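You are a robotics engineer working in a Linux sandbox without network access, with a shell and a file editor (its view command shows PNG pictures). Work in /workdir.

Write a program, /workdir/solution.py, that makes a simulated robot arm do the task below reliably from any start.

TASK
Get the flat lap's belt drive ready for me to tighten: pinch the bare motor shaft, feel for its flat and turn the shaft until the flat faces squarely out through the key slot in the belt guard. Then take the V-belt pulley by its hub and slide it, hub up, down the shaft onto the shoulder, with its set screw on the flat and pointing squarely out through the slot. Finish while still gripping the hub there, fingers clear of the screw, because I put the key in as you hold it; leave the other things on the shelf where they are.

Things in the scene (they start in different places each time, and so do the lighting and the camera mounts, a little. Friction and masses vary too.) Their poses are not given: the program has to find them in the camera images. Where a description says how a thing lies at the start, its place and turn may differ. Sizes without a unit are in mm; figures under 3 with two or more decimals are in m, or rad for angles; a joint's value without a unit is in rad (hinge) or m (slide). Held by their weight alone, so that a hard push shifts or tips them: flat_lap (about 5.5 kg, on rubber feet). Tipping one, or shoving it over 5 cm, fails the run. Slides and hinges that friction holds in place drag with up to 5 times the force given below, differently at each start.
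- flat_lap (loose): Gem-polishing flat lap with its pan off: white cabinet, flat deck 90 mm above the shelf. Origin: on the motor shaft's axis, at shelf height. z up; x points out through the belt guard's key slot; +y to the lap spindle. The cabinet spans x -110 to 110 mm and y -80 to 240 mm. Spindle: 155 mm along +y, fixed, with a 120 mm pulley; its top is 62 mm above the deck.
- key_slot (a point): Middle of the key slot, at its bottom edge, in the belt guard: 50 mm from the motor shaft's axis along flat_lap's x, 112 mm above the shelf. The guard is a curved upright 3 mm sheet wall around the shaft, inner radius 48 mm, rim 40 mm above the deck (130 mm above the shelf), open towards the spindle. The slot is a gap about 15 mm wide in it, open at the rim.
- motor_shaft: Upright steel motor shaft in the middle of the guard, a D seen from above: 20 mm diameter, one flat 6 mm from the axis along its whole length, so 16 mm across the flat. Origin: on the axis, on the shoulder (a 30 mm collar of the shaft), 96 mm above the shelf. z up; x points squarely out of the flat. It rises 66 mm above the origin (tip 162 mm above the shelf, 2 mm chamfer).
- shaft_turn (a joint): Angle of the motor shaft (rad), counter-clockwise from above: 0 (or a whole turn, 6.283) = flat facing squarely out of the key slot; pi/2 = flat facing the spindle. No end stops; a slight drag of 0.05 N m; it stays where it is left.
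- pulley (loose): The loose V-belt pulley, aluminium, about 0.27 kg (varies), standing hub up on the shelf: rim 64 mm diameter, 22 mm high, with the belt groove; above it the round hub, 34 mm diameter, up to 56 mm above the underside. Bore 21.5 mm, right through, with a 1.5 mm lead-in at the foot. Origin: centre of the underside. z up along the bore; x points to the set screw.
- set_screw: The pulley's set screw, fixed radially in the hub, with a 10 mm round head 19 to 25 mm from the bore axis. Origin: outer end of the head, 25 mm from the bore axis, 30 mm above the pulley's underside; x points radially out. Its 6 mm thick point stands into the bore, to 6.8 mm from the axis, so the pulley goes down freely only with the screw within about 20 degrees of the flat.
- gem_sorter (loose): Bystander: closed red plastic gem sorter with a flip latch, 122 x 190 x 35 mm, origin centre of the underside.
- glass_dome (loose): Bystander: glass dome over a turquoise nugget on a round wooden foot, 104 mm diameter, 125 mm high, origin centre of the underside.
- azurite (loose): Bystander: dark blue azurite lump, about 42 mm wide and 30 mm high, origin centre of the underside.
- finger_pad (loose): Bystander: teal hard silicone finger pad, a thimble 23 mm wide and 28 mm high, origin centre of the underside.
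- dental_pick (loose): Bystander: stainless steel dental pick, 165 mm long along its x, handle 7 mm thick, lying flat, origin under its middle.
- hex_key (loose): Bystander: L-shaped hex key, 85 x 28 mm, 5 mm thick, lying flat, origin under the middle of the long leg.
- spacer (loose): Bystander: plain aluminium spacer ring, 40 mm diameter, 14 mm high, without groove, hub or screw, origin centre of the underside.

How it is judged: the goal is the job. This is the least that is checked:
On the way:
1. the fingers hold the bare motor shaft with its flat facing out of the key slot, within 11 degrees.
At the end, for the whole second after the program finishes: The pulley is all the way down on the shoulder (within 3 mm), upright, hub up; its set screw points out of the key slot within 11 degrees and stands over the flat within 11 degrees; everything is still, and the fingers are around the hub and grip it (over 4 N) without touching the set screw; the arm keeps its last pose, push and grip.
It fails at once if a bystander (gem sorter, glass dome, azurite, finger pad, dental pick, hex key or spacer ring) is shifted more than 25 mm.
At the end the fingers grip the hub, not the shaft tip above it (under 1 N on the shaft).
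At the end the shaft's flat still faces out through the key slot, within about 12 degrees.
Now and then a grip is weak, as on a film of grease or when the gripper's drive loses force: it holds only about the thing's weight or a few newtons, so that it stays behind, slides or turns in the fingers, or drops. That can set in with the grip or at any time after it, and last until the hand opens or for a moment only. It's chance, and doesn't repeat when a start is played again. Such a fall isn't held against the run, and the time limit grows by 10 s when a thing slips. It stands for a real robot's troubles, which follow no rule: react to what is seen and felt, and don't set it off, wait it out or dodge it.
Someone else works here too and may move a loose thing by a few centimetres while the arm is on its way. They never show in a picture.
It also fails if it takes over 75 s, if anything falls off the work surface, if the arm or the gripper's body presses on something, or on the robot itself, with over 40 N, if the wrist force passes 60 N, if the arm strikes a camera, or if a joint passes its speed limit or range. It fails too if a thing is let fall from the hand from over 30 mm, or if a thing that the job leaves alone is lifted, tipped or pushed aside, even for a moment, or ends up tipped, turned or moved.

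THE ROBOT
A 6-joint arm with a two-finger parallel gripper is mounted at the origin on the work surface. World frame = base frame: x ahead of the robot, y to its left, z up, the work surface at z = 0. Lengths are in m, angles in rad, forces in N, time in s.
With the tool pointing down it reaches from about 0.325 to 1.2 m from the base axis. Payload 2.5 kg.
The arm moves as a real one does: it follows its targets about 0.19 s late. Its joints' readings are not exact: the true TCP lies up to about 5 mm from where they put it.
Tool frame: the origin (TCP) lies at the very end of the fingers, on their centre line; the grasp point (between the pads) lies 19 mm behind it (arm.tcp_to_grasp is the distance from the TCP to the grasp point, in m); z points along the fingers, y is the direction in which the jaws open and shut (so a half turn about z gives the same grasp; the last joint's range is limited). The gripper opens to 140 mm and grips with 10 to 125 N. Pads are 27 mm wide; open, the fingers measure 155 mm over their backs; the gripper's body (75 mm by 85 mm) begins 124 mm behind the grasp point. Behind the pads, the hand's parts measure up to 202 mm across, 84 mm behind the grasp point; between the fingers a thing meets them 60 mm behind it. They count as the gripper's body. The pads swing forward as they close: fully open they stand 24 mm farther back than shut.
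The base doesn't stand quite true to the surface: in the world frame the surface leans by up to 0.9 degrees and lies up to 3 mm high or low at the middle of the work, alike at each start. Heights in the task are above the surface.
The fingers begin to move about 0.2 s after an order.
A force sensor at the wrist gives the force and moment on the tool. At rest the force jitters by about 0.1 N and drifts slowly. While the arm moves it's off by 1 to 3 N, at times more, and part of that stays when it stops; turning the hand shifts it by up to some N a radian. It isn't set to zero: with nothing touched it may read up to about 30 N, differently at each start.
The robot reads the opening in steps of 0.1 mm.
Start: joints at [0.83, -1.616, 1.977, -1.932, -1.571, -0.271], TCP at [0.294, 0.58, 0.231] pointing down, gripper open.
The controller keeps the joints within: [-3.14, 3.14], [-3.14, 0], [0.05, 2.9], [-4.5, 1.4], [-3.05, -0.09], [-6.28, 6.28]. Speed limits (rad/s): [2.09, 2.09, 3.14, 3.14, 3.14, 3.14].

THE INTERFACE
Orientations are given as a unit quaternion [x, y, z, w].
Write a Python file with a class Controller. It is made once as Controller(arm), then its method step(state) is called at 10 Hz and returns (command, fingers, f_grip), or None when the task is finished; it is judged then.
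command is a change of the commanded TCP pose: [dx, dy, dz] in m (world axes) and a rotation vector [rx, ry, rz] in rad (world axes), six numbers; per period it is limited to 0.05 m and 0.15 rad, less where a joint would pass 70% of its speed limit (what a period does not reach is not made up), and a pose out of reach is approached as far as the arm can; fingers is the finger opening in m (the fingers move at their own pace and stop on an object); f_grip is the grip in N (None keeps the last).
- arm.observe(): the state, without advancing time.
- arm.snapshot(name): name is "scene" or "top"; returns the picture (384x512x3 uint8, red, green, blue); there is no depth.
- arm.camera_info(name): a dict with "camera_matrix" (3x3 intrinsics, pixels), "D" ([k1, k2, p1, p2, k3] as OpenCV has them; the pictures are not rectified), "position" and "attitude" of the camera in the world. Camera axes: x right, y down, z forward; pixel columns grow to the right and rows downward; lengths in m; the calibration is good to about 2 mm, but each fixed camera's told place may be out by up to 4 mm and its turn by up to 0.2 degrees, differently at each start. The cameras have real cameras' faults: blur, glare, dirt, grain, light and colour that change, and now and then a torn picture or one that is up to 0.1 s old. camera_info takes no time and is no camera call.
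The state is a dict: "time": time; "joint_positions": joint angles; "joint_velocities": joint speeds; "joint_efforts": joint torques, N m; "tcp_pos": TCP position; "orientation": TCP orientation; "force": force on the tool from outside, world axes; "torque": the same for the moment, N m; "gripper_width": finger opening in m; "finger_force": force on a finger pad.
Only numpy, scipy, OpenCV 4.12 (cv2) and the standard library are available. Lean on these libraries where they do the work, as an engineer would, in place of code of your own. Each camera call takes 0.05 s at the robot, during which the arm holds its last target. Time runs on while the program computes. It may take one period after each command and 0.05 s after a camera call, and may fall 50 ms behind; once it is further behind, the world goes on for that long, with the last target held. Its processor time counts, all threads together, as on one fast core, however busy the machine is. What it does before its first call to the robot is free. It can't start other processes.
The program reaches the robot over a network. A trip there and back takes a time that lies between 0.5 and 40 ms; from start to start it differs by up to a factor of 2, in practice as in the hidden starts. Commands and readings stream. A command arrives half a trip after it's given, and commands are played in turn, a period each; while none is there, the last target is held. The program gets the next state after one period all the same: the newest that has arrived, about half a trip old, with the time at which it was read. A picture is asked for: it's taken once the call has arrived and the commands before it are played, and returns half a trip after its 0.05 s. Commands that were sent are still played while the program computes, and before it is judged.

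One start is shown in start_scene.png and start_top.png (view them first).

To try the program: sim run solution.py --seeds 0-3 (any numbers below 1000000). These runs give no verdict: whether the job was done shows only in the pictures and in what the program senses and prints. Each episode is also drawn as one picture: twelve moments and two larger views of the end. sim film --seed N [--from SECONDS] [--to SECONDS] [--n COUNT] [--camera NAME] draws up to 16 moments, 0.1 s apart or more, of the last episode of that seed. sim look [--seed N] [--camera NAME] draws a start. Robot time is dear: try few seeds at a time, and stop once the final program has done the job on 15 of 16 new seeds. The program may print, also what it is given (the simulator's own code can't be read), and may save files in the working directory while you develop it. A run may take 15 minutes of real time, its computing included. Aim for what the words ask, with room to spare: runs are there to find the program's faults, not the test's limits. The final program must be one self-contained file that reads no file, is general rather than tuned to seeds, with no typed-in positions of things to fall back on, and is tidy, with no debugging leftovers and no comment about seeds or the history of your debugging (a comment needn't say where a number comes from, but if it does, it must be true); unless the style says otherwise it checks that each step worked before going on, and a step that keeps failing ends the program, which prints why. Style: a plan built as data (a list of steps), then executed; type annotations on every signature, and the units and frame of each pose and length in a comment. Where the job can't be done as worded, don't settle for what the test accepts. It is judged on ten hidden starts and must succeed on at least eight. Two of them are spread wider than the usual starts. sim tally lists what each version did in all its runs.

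View /workdir/start_scene.png

View /workdir/start_top.png

```bash
cd /workdir; ls -la; sim --help; sim run --help; sim look --help; sim film --help; nproc; python3 -c "import cv2,scipy,numpy;print(cv2.__version__,scipy.__version__,numpy.__version__)"; python3 -V
```

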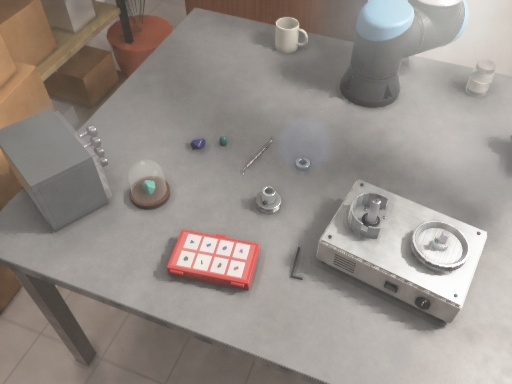

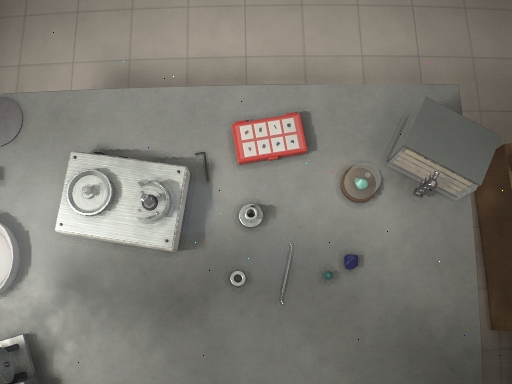

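```text
total 484
drwxr-xr-x  3 agent agent   4096 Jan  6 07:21 .
drwxr-xr-x 23 root  root    4096 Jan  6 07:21 ..
drwxr-xr-x  2 agent agent   4096 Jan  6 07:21 pics
-rw-r--r--  1 agent agent 236438 Jan  1  1970 start_scene.png
-rw-r--r--  1 agent agent 243630 Jan  1  1970 start_top.png
usage: sim [-h] {run,look,film,tally} ...

positional arguments:
  {run,look,film,tally}

options:
  -h, --help            show this help message and exit
usage: sim run [-h] [--seeds SEEDS] [--film] program

positional arguments:
  program

options:
  -h, --help     show this help message and exit
  --seeds SEEDS
  --film
usage: sim look [-h] [--seed SEED] [--camera CAMERA]

options:
  -h, --help       show this help message and exit
  --seed SEED
  --camera CAMERA
usage: sim film [-h] [--seed SEED] [--from START] [--to STOP] [--n N]
                [--camera CAMERA]

options:
  -h, --help       show this help message and exit
  --seed SEED
  --from START
  --to STOP
  --n N
  --camera CAMERA
4
4.12.0 1.16.1 2.3.5
Python 3.13.15
```

```bash
cd /workdir; mkdir -p dev data; cat > dev/probe.py <<'E'
import numpy as np, pickle, time, os
class Controller:
    def __init__(s, arm):
        s.arm=arm
        d={'st':arm.observe()}
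        for c in ('top','scene'):
            d[c+'_info']=arm.camera_info(c)
            d[c]=[arm.snapshot(c) for _ in range(5)]
        n=len(os.listdir('/workdir/data'))
        pickle.dump(d,open(f'/workdir/data/p{time.time():.3f}.pkl','wb'))
        print(d['st'],d['top_info'],d['scene_info'],arm.tcp_to_grasp,[a for a in dir(arm) if a[0]!='_'])
    def step(s,st): return None
E
time sim run dev/probe.py --seeds 0-1; ls data pics; sim look --seed 0; sim tally
```

```text
seed 0: ran (1.84 s)
  peaks (forces smoothed over 0.04 s; joint_speed as a share of its limit): {'wrist_N': 0.04, 'joint_speed': 0.0}
  printed:
    {'time': 0.0, 'joint_positions': array([ 0.82999812, -1.6163008 ,  1.97740371, -1.93189928, -1.5708002 ,
           -0.27100507]), 'joint_velocities': array([ 4.88462573e-04, -4.81423918e-04, -1.71339986e-03,  9.71286011e-05,
           -1.81719047e-03,  1.78393996e-04]), 'joint_efforts': array([ 2.21088290e-01, -4.03924148e+01, -4.46188781e+01, -4.24595971e+00,
           -1.91268991e-03,  1.55133207e-03]), 'tcp_pos': array([0.29427021, 0.57958616, 0.2312116 ]), 'orientation': array([8.52262238e-01, 5.23114785e-01, 5.56998322e-07, 1.85474273e-06]), 'force': array([  3.78244062,   7.01510972, -11.73405825]), 'torque': array([ 0.16414634, -0.21344755, -0.07399411]), 'finger_force': 0.0, 'gripper_width': 0.139992} {'camera_matrix': array([[541.28,   0.  , 250.3 ],
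           [  0.  , 541.28, 196.78],
           [  0.  ,   0.  ,   1.  ]]), 'D': array([-0.1741,  0.    ,  0.    ,  0.    ,  0.    ]), 'position': array([ 0.33565714, -0.12746997,  1.40971644]), 'attitude': array([-0.70143682,  0.70568199, -0.07032152,  0.07109293])} {'camera_matrix': array([[483.6 ,   0.  , 265.66],
           [  0.  , 483.6 , 191.1 ],
           [  0.  ,   0.  ,   1.  ]]), 'D': array([0.0327, 0.    , 0.    , 0.    , 0.    ]), 'position': array([1.29517051, 0.14966539, 0.99635625]), 'attitude': array([ 0.53386678,  0.77555667, -0.27539538, -0.19405023])} 0.0188 ['MotionError', 'camera_info', 'observe', 'snapshot', 'tcp_to_grasp']
seed 1: ran (1.87 s)
  peaks (forces smoothed over 0.04 s; joint_speed as a share of its limit): {'wrist_N': 0.04, 'joint_speed': 0.0}
  printed:
    {'time': 0.0, 'joint_positions': array([ 0.83000041, -1.6162987 ,  1.97740051, -1.93190156, -1.57079955,
           -0.27099901]), 'joint_velocities': array([-0.00037064,  0.00012419, -0.00153017,  0.00056247,  0.00057344,
            0.00126239]), 'joint_efforts': array([ 2.21906881e-01, -4.03973648e+01, -4.46170098e+01, -4.24539911e+00,
            2.25867026e-03,  3.55665739e-03]), 'tcp_pos': array([0.29427055, 0.579589  , 0.23121265]), 'orientation': array([8.52263225e-01, 5.23113177e-01, 2.09191691e-06, 1.07715970e-06]), 'force': array([ 0.97428739, -6.86933576, -3.03068608]), 'torque': array([-0.06564562,  0.03401129, -0.08780062]), 'finger_force': 0.0, 'gripper_width': 0.139992} {'camera_matrix': array([[541.28,   0.  , 250.3 ],
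           [  0.  , 541.28, 196.78],
           [  0.  ,   0.  ,   1.  ]]), 'D': array([-0.1741,  0.    ,  0.    ,  0.    ,  0.    ]), 'position': array([ 0.32052827, -0.11771828,  1.43232808]), 'attitude': array([-0.68927855,  0.71709432, -0.0705093 ,  0.0754934 ])} {'camera_matrix': array([[483.6 ,   0.  , 265.66],
           [  0.  , 483.6 , 191.1 ],
           [  0.  ,   0.  ,   1.  ]]), 'D': array([0.0327, 0.    , 0.    , 0.    , 0.    ]), 'position': array([1.29725412, 0.12777367, 0.95984175]), 'attitude': array([ 0.54793491,  0.76327383, -0.27576995, -0.2028086 ])} 0.0188 ['MotionError', 'camera_info', 'observe', 'snapshot', 'tcp_to_grasp']
2 run
data:
p1799220085.010.pkl
p1799220085.018.pkl

pics:
picture: /workdir/pics/look_1.png
version 1, dev/probe.py: 2 runs, on seeds 0-1; peak wrist force 0 N, highest fall 0 mm, largest shift of a thing to be left alone 0 mm
The program as it stands hasn't run.

real	0m3.886s
user	0m0.021s
sys	0m0.000s
```

View /workdir/pics/look_1.png

```bash
cd /workdir; sim look --seed 0 --camera top; sim look --seed 0 --camera wrist; ls pics; python3 -c "
import cv2
for f in ('pics/look_1.png','pics/look_2.png'): print(cv2.imread(f).shape)"
```

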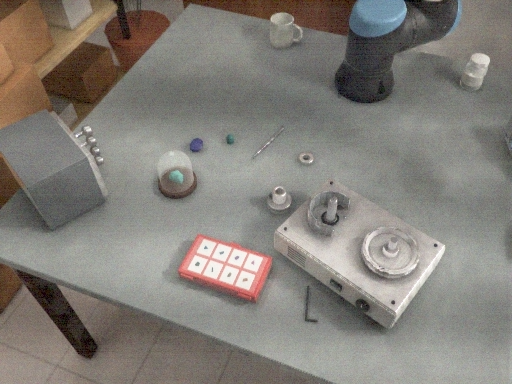

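```text
picture: /workdir/pics/look_2.png
look_1.png
look_2.png
(384, 512, 3)
(384, 512, 3)
refused: cameras: scene, top
```

```bash
cd /workdir; rm data/*; for s in $(seq 0 15); do sim run dev/probe.py --seeds $s >/dev/null; mv data/p1*.pkl data/s$s.pkl; done
cat > dev/mont.py <<'E'
import pickle,cv2,numpy as np
for c in ('top','scene'):
    ims=[np.mean(pickle.load(open(f'data/s{s}.pkl','rb'))[c],0).astype(np.uint8)[...,::-1] for s in range(16)]
    cv2.imwrite(f'pics/m_{c}.png',np.vstack([np.hstack(ims[i*4:i*4+4]) for i in range(4)]))
E
python3 dev/mont.py
```

View /workdir/pics/m_top.png

View /workdir/pics/m_scene.png

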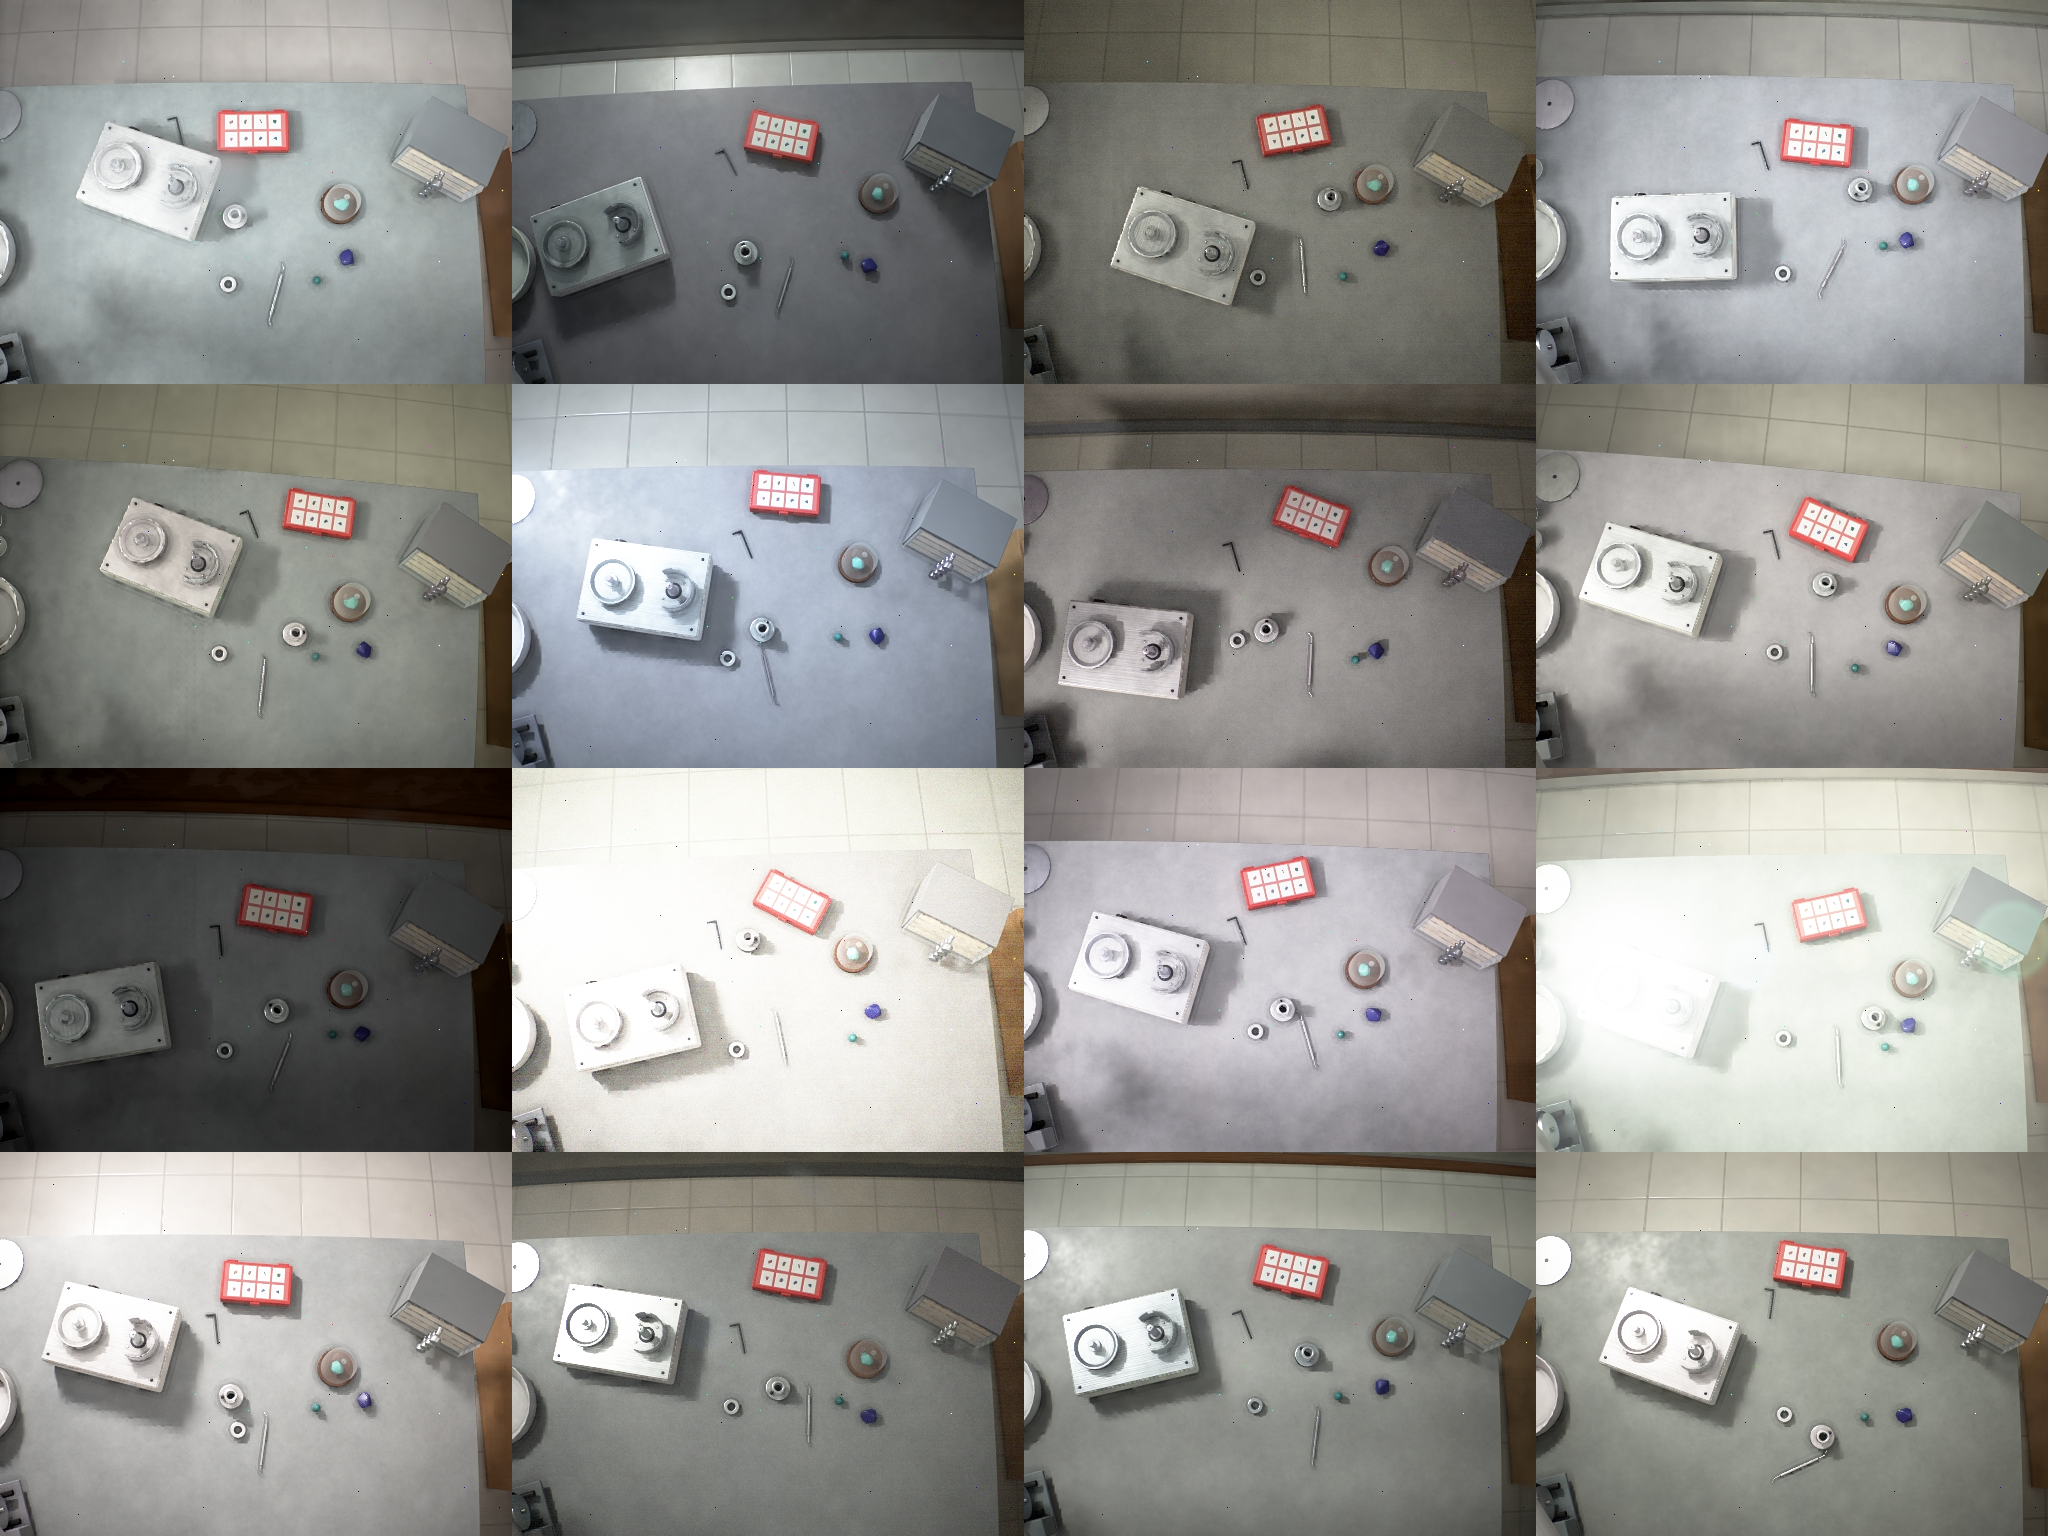

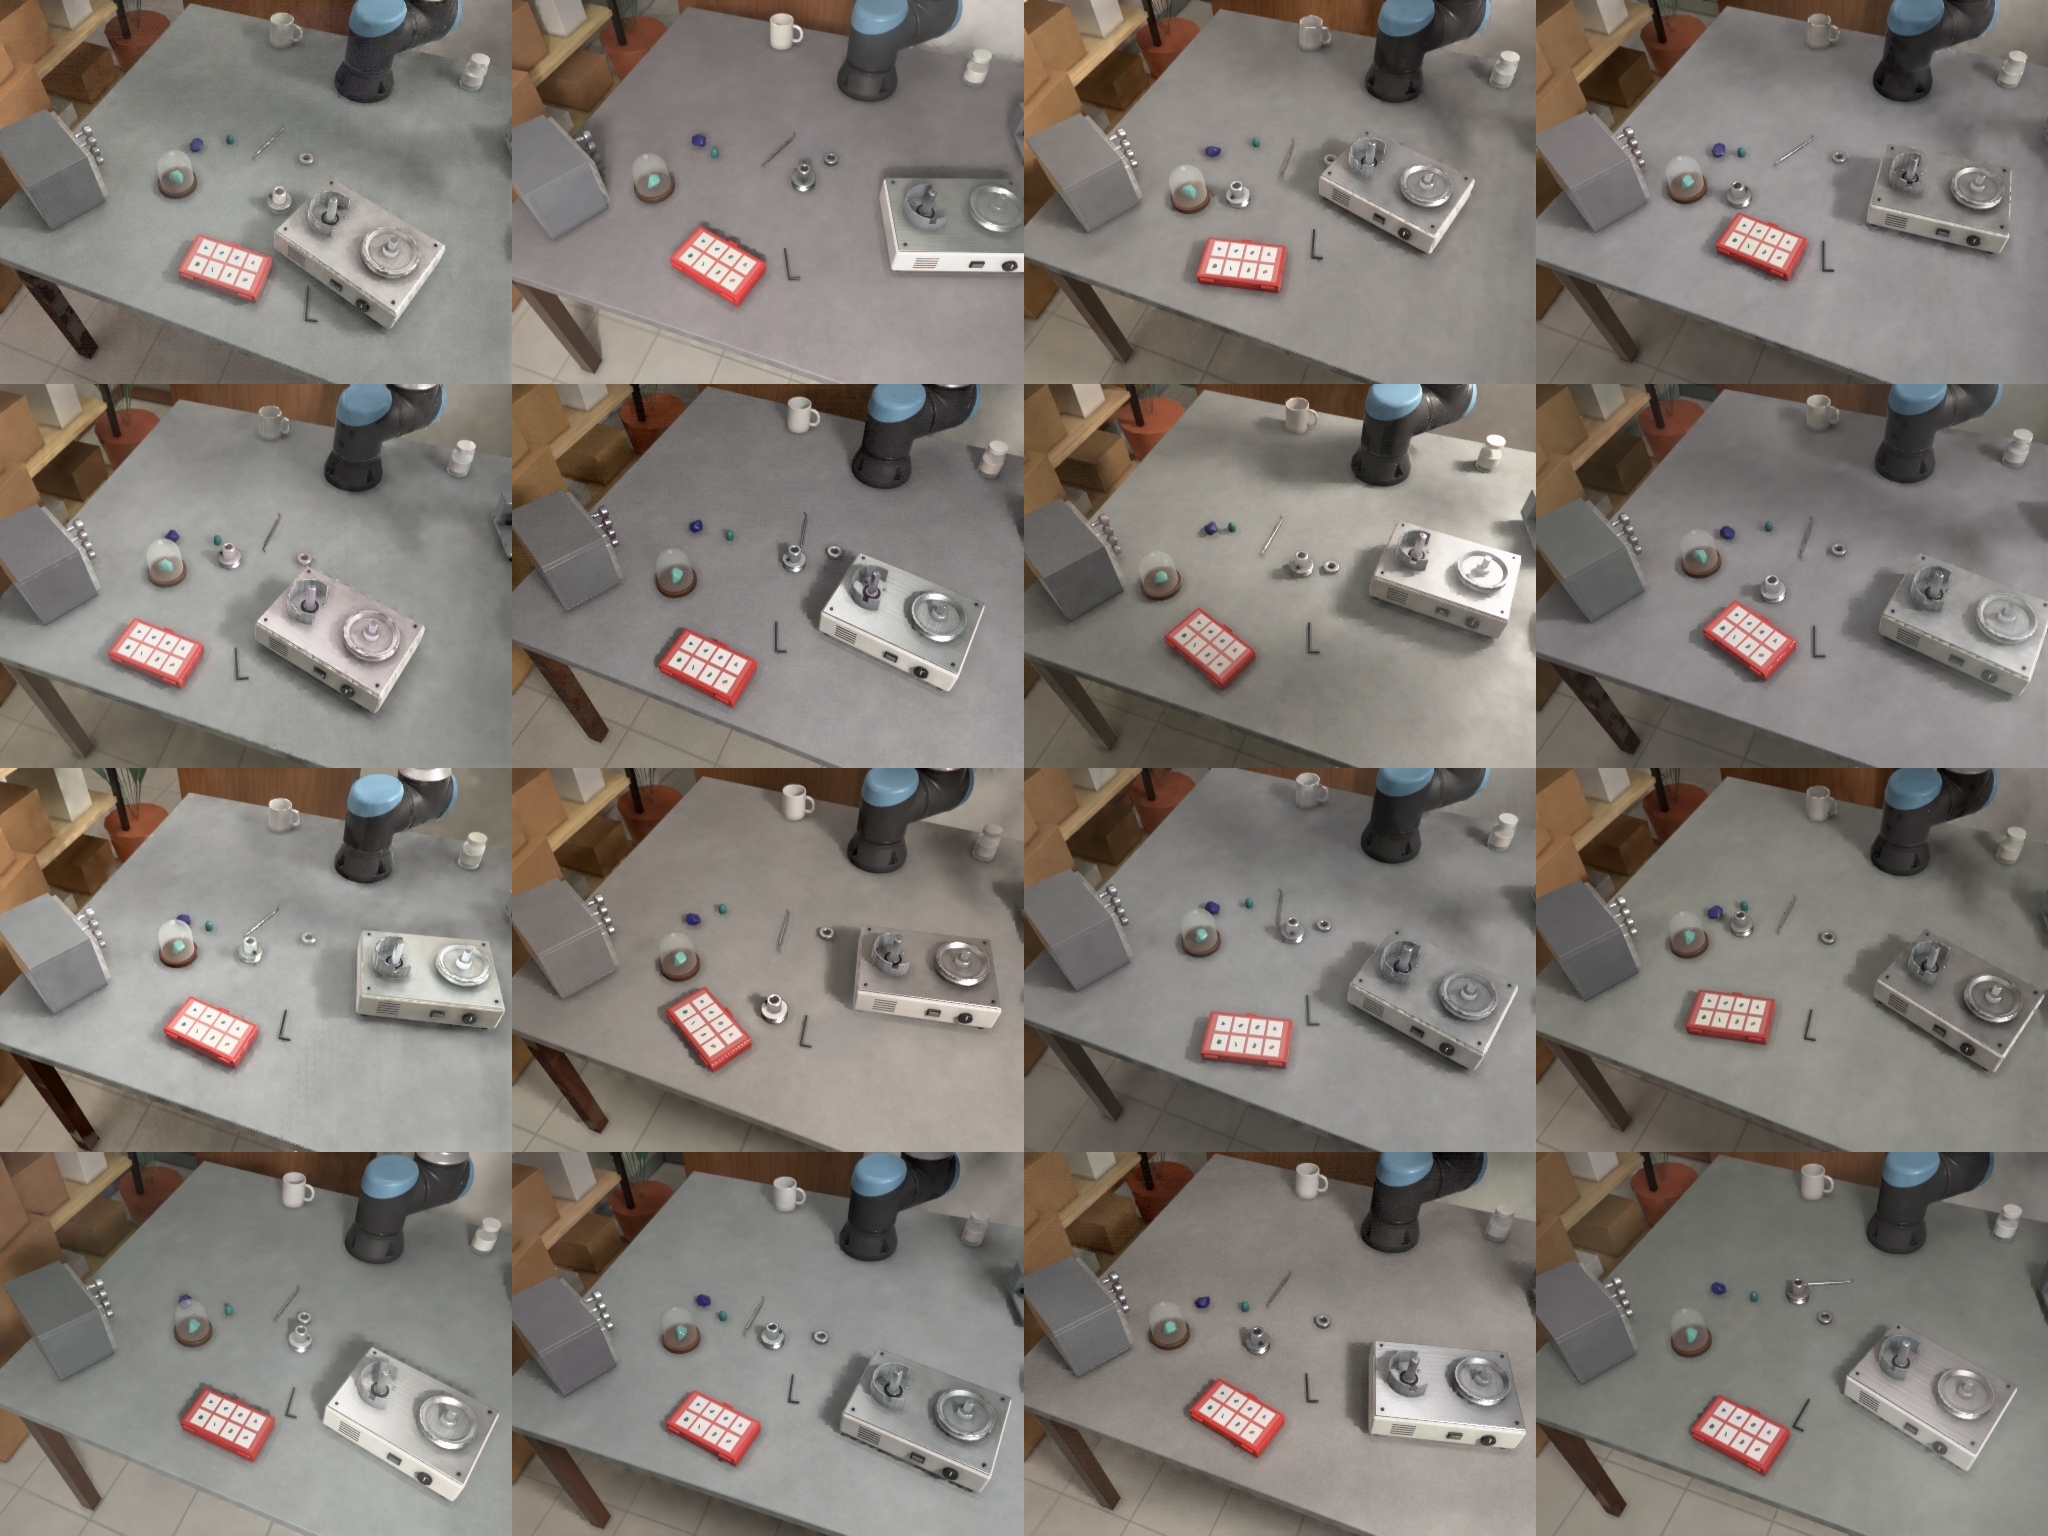

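```bash
cd /workdir; cat > dev/common.py <<'E'
import pickle,cv2,numpy as np
from scipy.spatial.transform import Rotation as R
def load(s): return pickle.load(open(f'/workdir/data/s{s}.pkl','rb'))
def proj(info,P):
    P=np.asarray(P,float);sh=P.shape[:-1]
    c=(P.reshape(-1,3)-info['position'])@R.from_quat(info['attitude']).as_matrix()
    xy=c[:,:2]/c[:,2:];r2=(xy**2).sum(1,keepdims=True);xy=xy*(1+info['D'][0]*r2)
    K=info['camera_matrix'];return (xy*[K[0,0],K[1,1]]+K[:2,2]).reshape(*sh,2)
def back(info,uv,z):
    n=cv2.undistortPoints(np.array(uv,float).reshape(-1,1,2),info['camera_matrix'],info['D']).reshape(2)
    d=R.from_quat(info['attitude']).apply([*n,1]);p=info['position'];return p+d*(z-p[2])/d[2]
def crop(im,c,h,k):
    M=np.array([[k,0,k*(h-c[0])],[0,k,k*(h-c[1])]],float)
    return cv2.warpAffine(im,M,(2*h*k,2*h*k),flags=cv2.INTER_CUBIC)
E
cat > dev/z.py <<'E'
from common import *
pu=[(279,197),(291,176),(213,193),(203,193),(229,171),(282,173),(277,180),(236,204),(250,181),(261,239),(268,161),(205,155),(300,186),(260,183),(233,186),(262,138)]
A=[];B=[]
for s in range(16):
    d=load(s);p=back(d['scene_info'],pu[s],.025);print(s,p)
    A.append(crop(np.mean(d['scene'],0).astype(np.uint8),pu[s],20,6));B.append(crop(np.mean(d['top'],0).astype(np.uint8),proj(d['top_info'],p),20,6))
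cv2.imwrite('pics/z.png',np.vstack([np.hstack(A[:8]),np.hstack(B[:8]),np.hstack(A[8:]),np.hstack(B[8:])])[...,::-1])
la={0:(360,250),5:(390,238),7:(430,240),13:(415,265)}
A=[];B=[]
for s,c in la.items():
    d=load(s);p=back(d['scene_info'],c,.08)
    A.append(crop(np.mean(d['scene'],0).astype(np.uint8),c,90,5));B.append(crop(np.mean(d['top'],0).astype(np.uint8),proj(d['top_info'],p),90,5))
cv2.imwrite('pics/z2.png',np.vstack([np.hstack(A[1:3]),np.hstack(B[1:3])])[...,::-1])
E
python3 dev/z.py
```

View /workdir/pics/z.png

View /workdir/pics/z2.png

```text
0 [ 0.55344511 -0.0877634   0.025     ]
1 [ 0.48049001 -0.06889377  0.025     ]
2 [ 0.61873718 -0.26769496  0.025     ]
3 [ 0.62642626 -0.28935902  0.025     ]
4 [ 0.49373537 -0.23253127  0.025     ]
5 [ 0.48353523 -0.12263713  0.025     ]
6 [ 0.50349771 -0.10365226  0.025     ]
7 [ 0.61956204 -0.19904722  0.025     ]
8 [ 0.50681173 -0.20059048  0.025     ]
9 [ 0.69484    -0.08315771  0.025     ]
10 [ 0.48425323 -0.15013759  0.025     ]
11 [ 0.47887061 -0.33185625  0.025     ]
12 [ 0.49969474 -0.0734908   0.025     ]
13 [ 0.508434   -0.15325325  0.025     ]
14 [ 0.58632715 -0.21025028  0.025     ]
15 [ 0.37837545 -0.19413883  0.025     ]
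```

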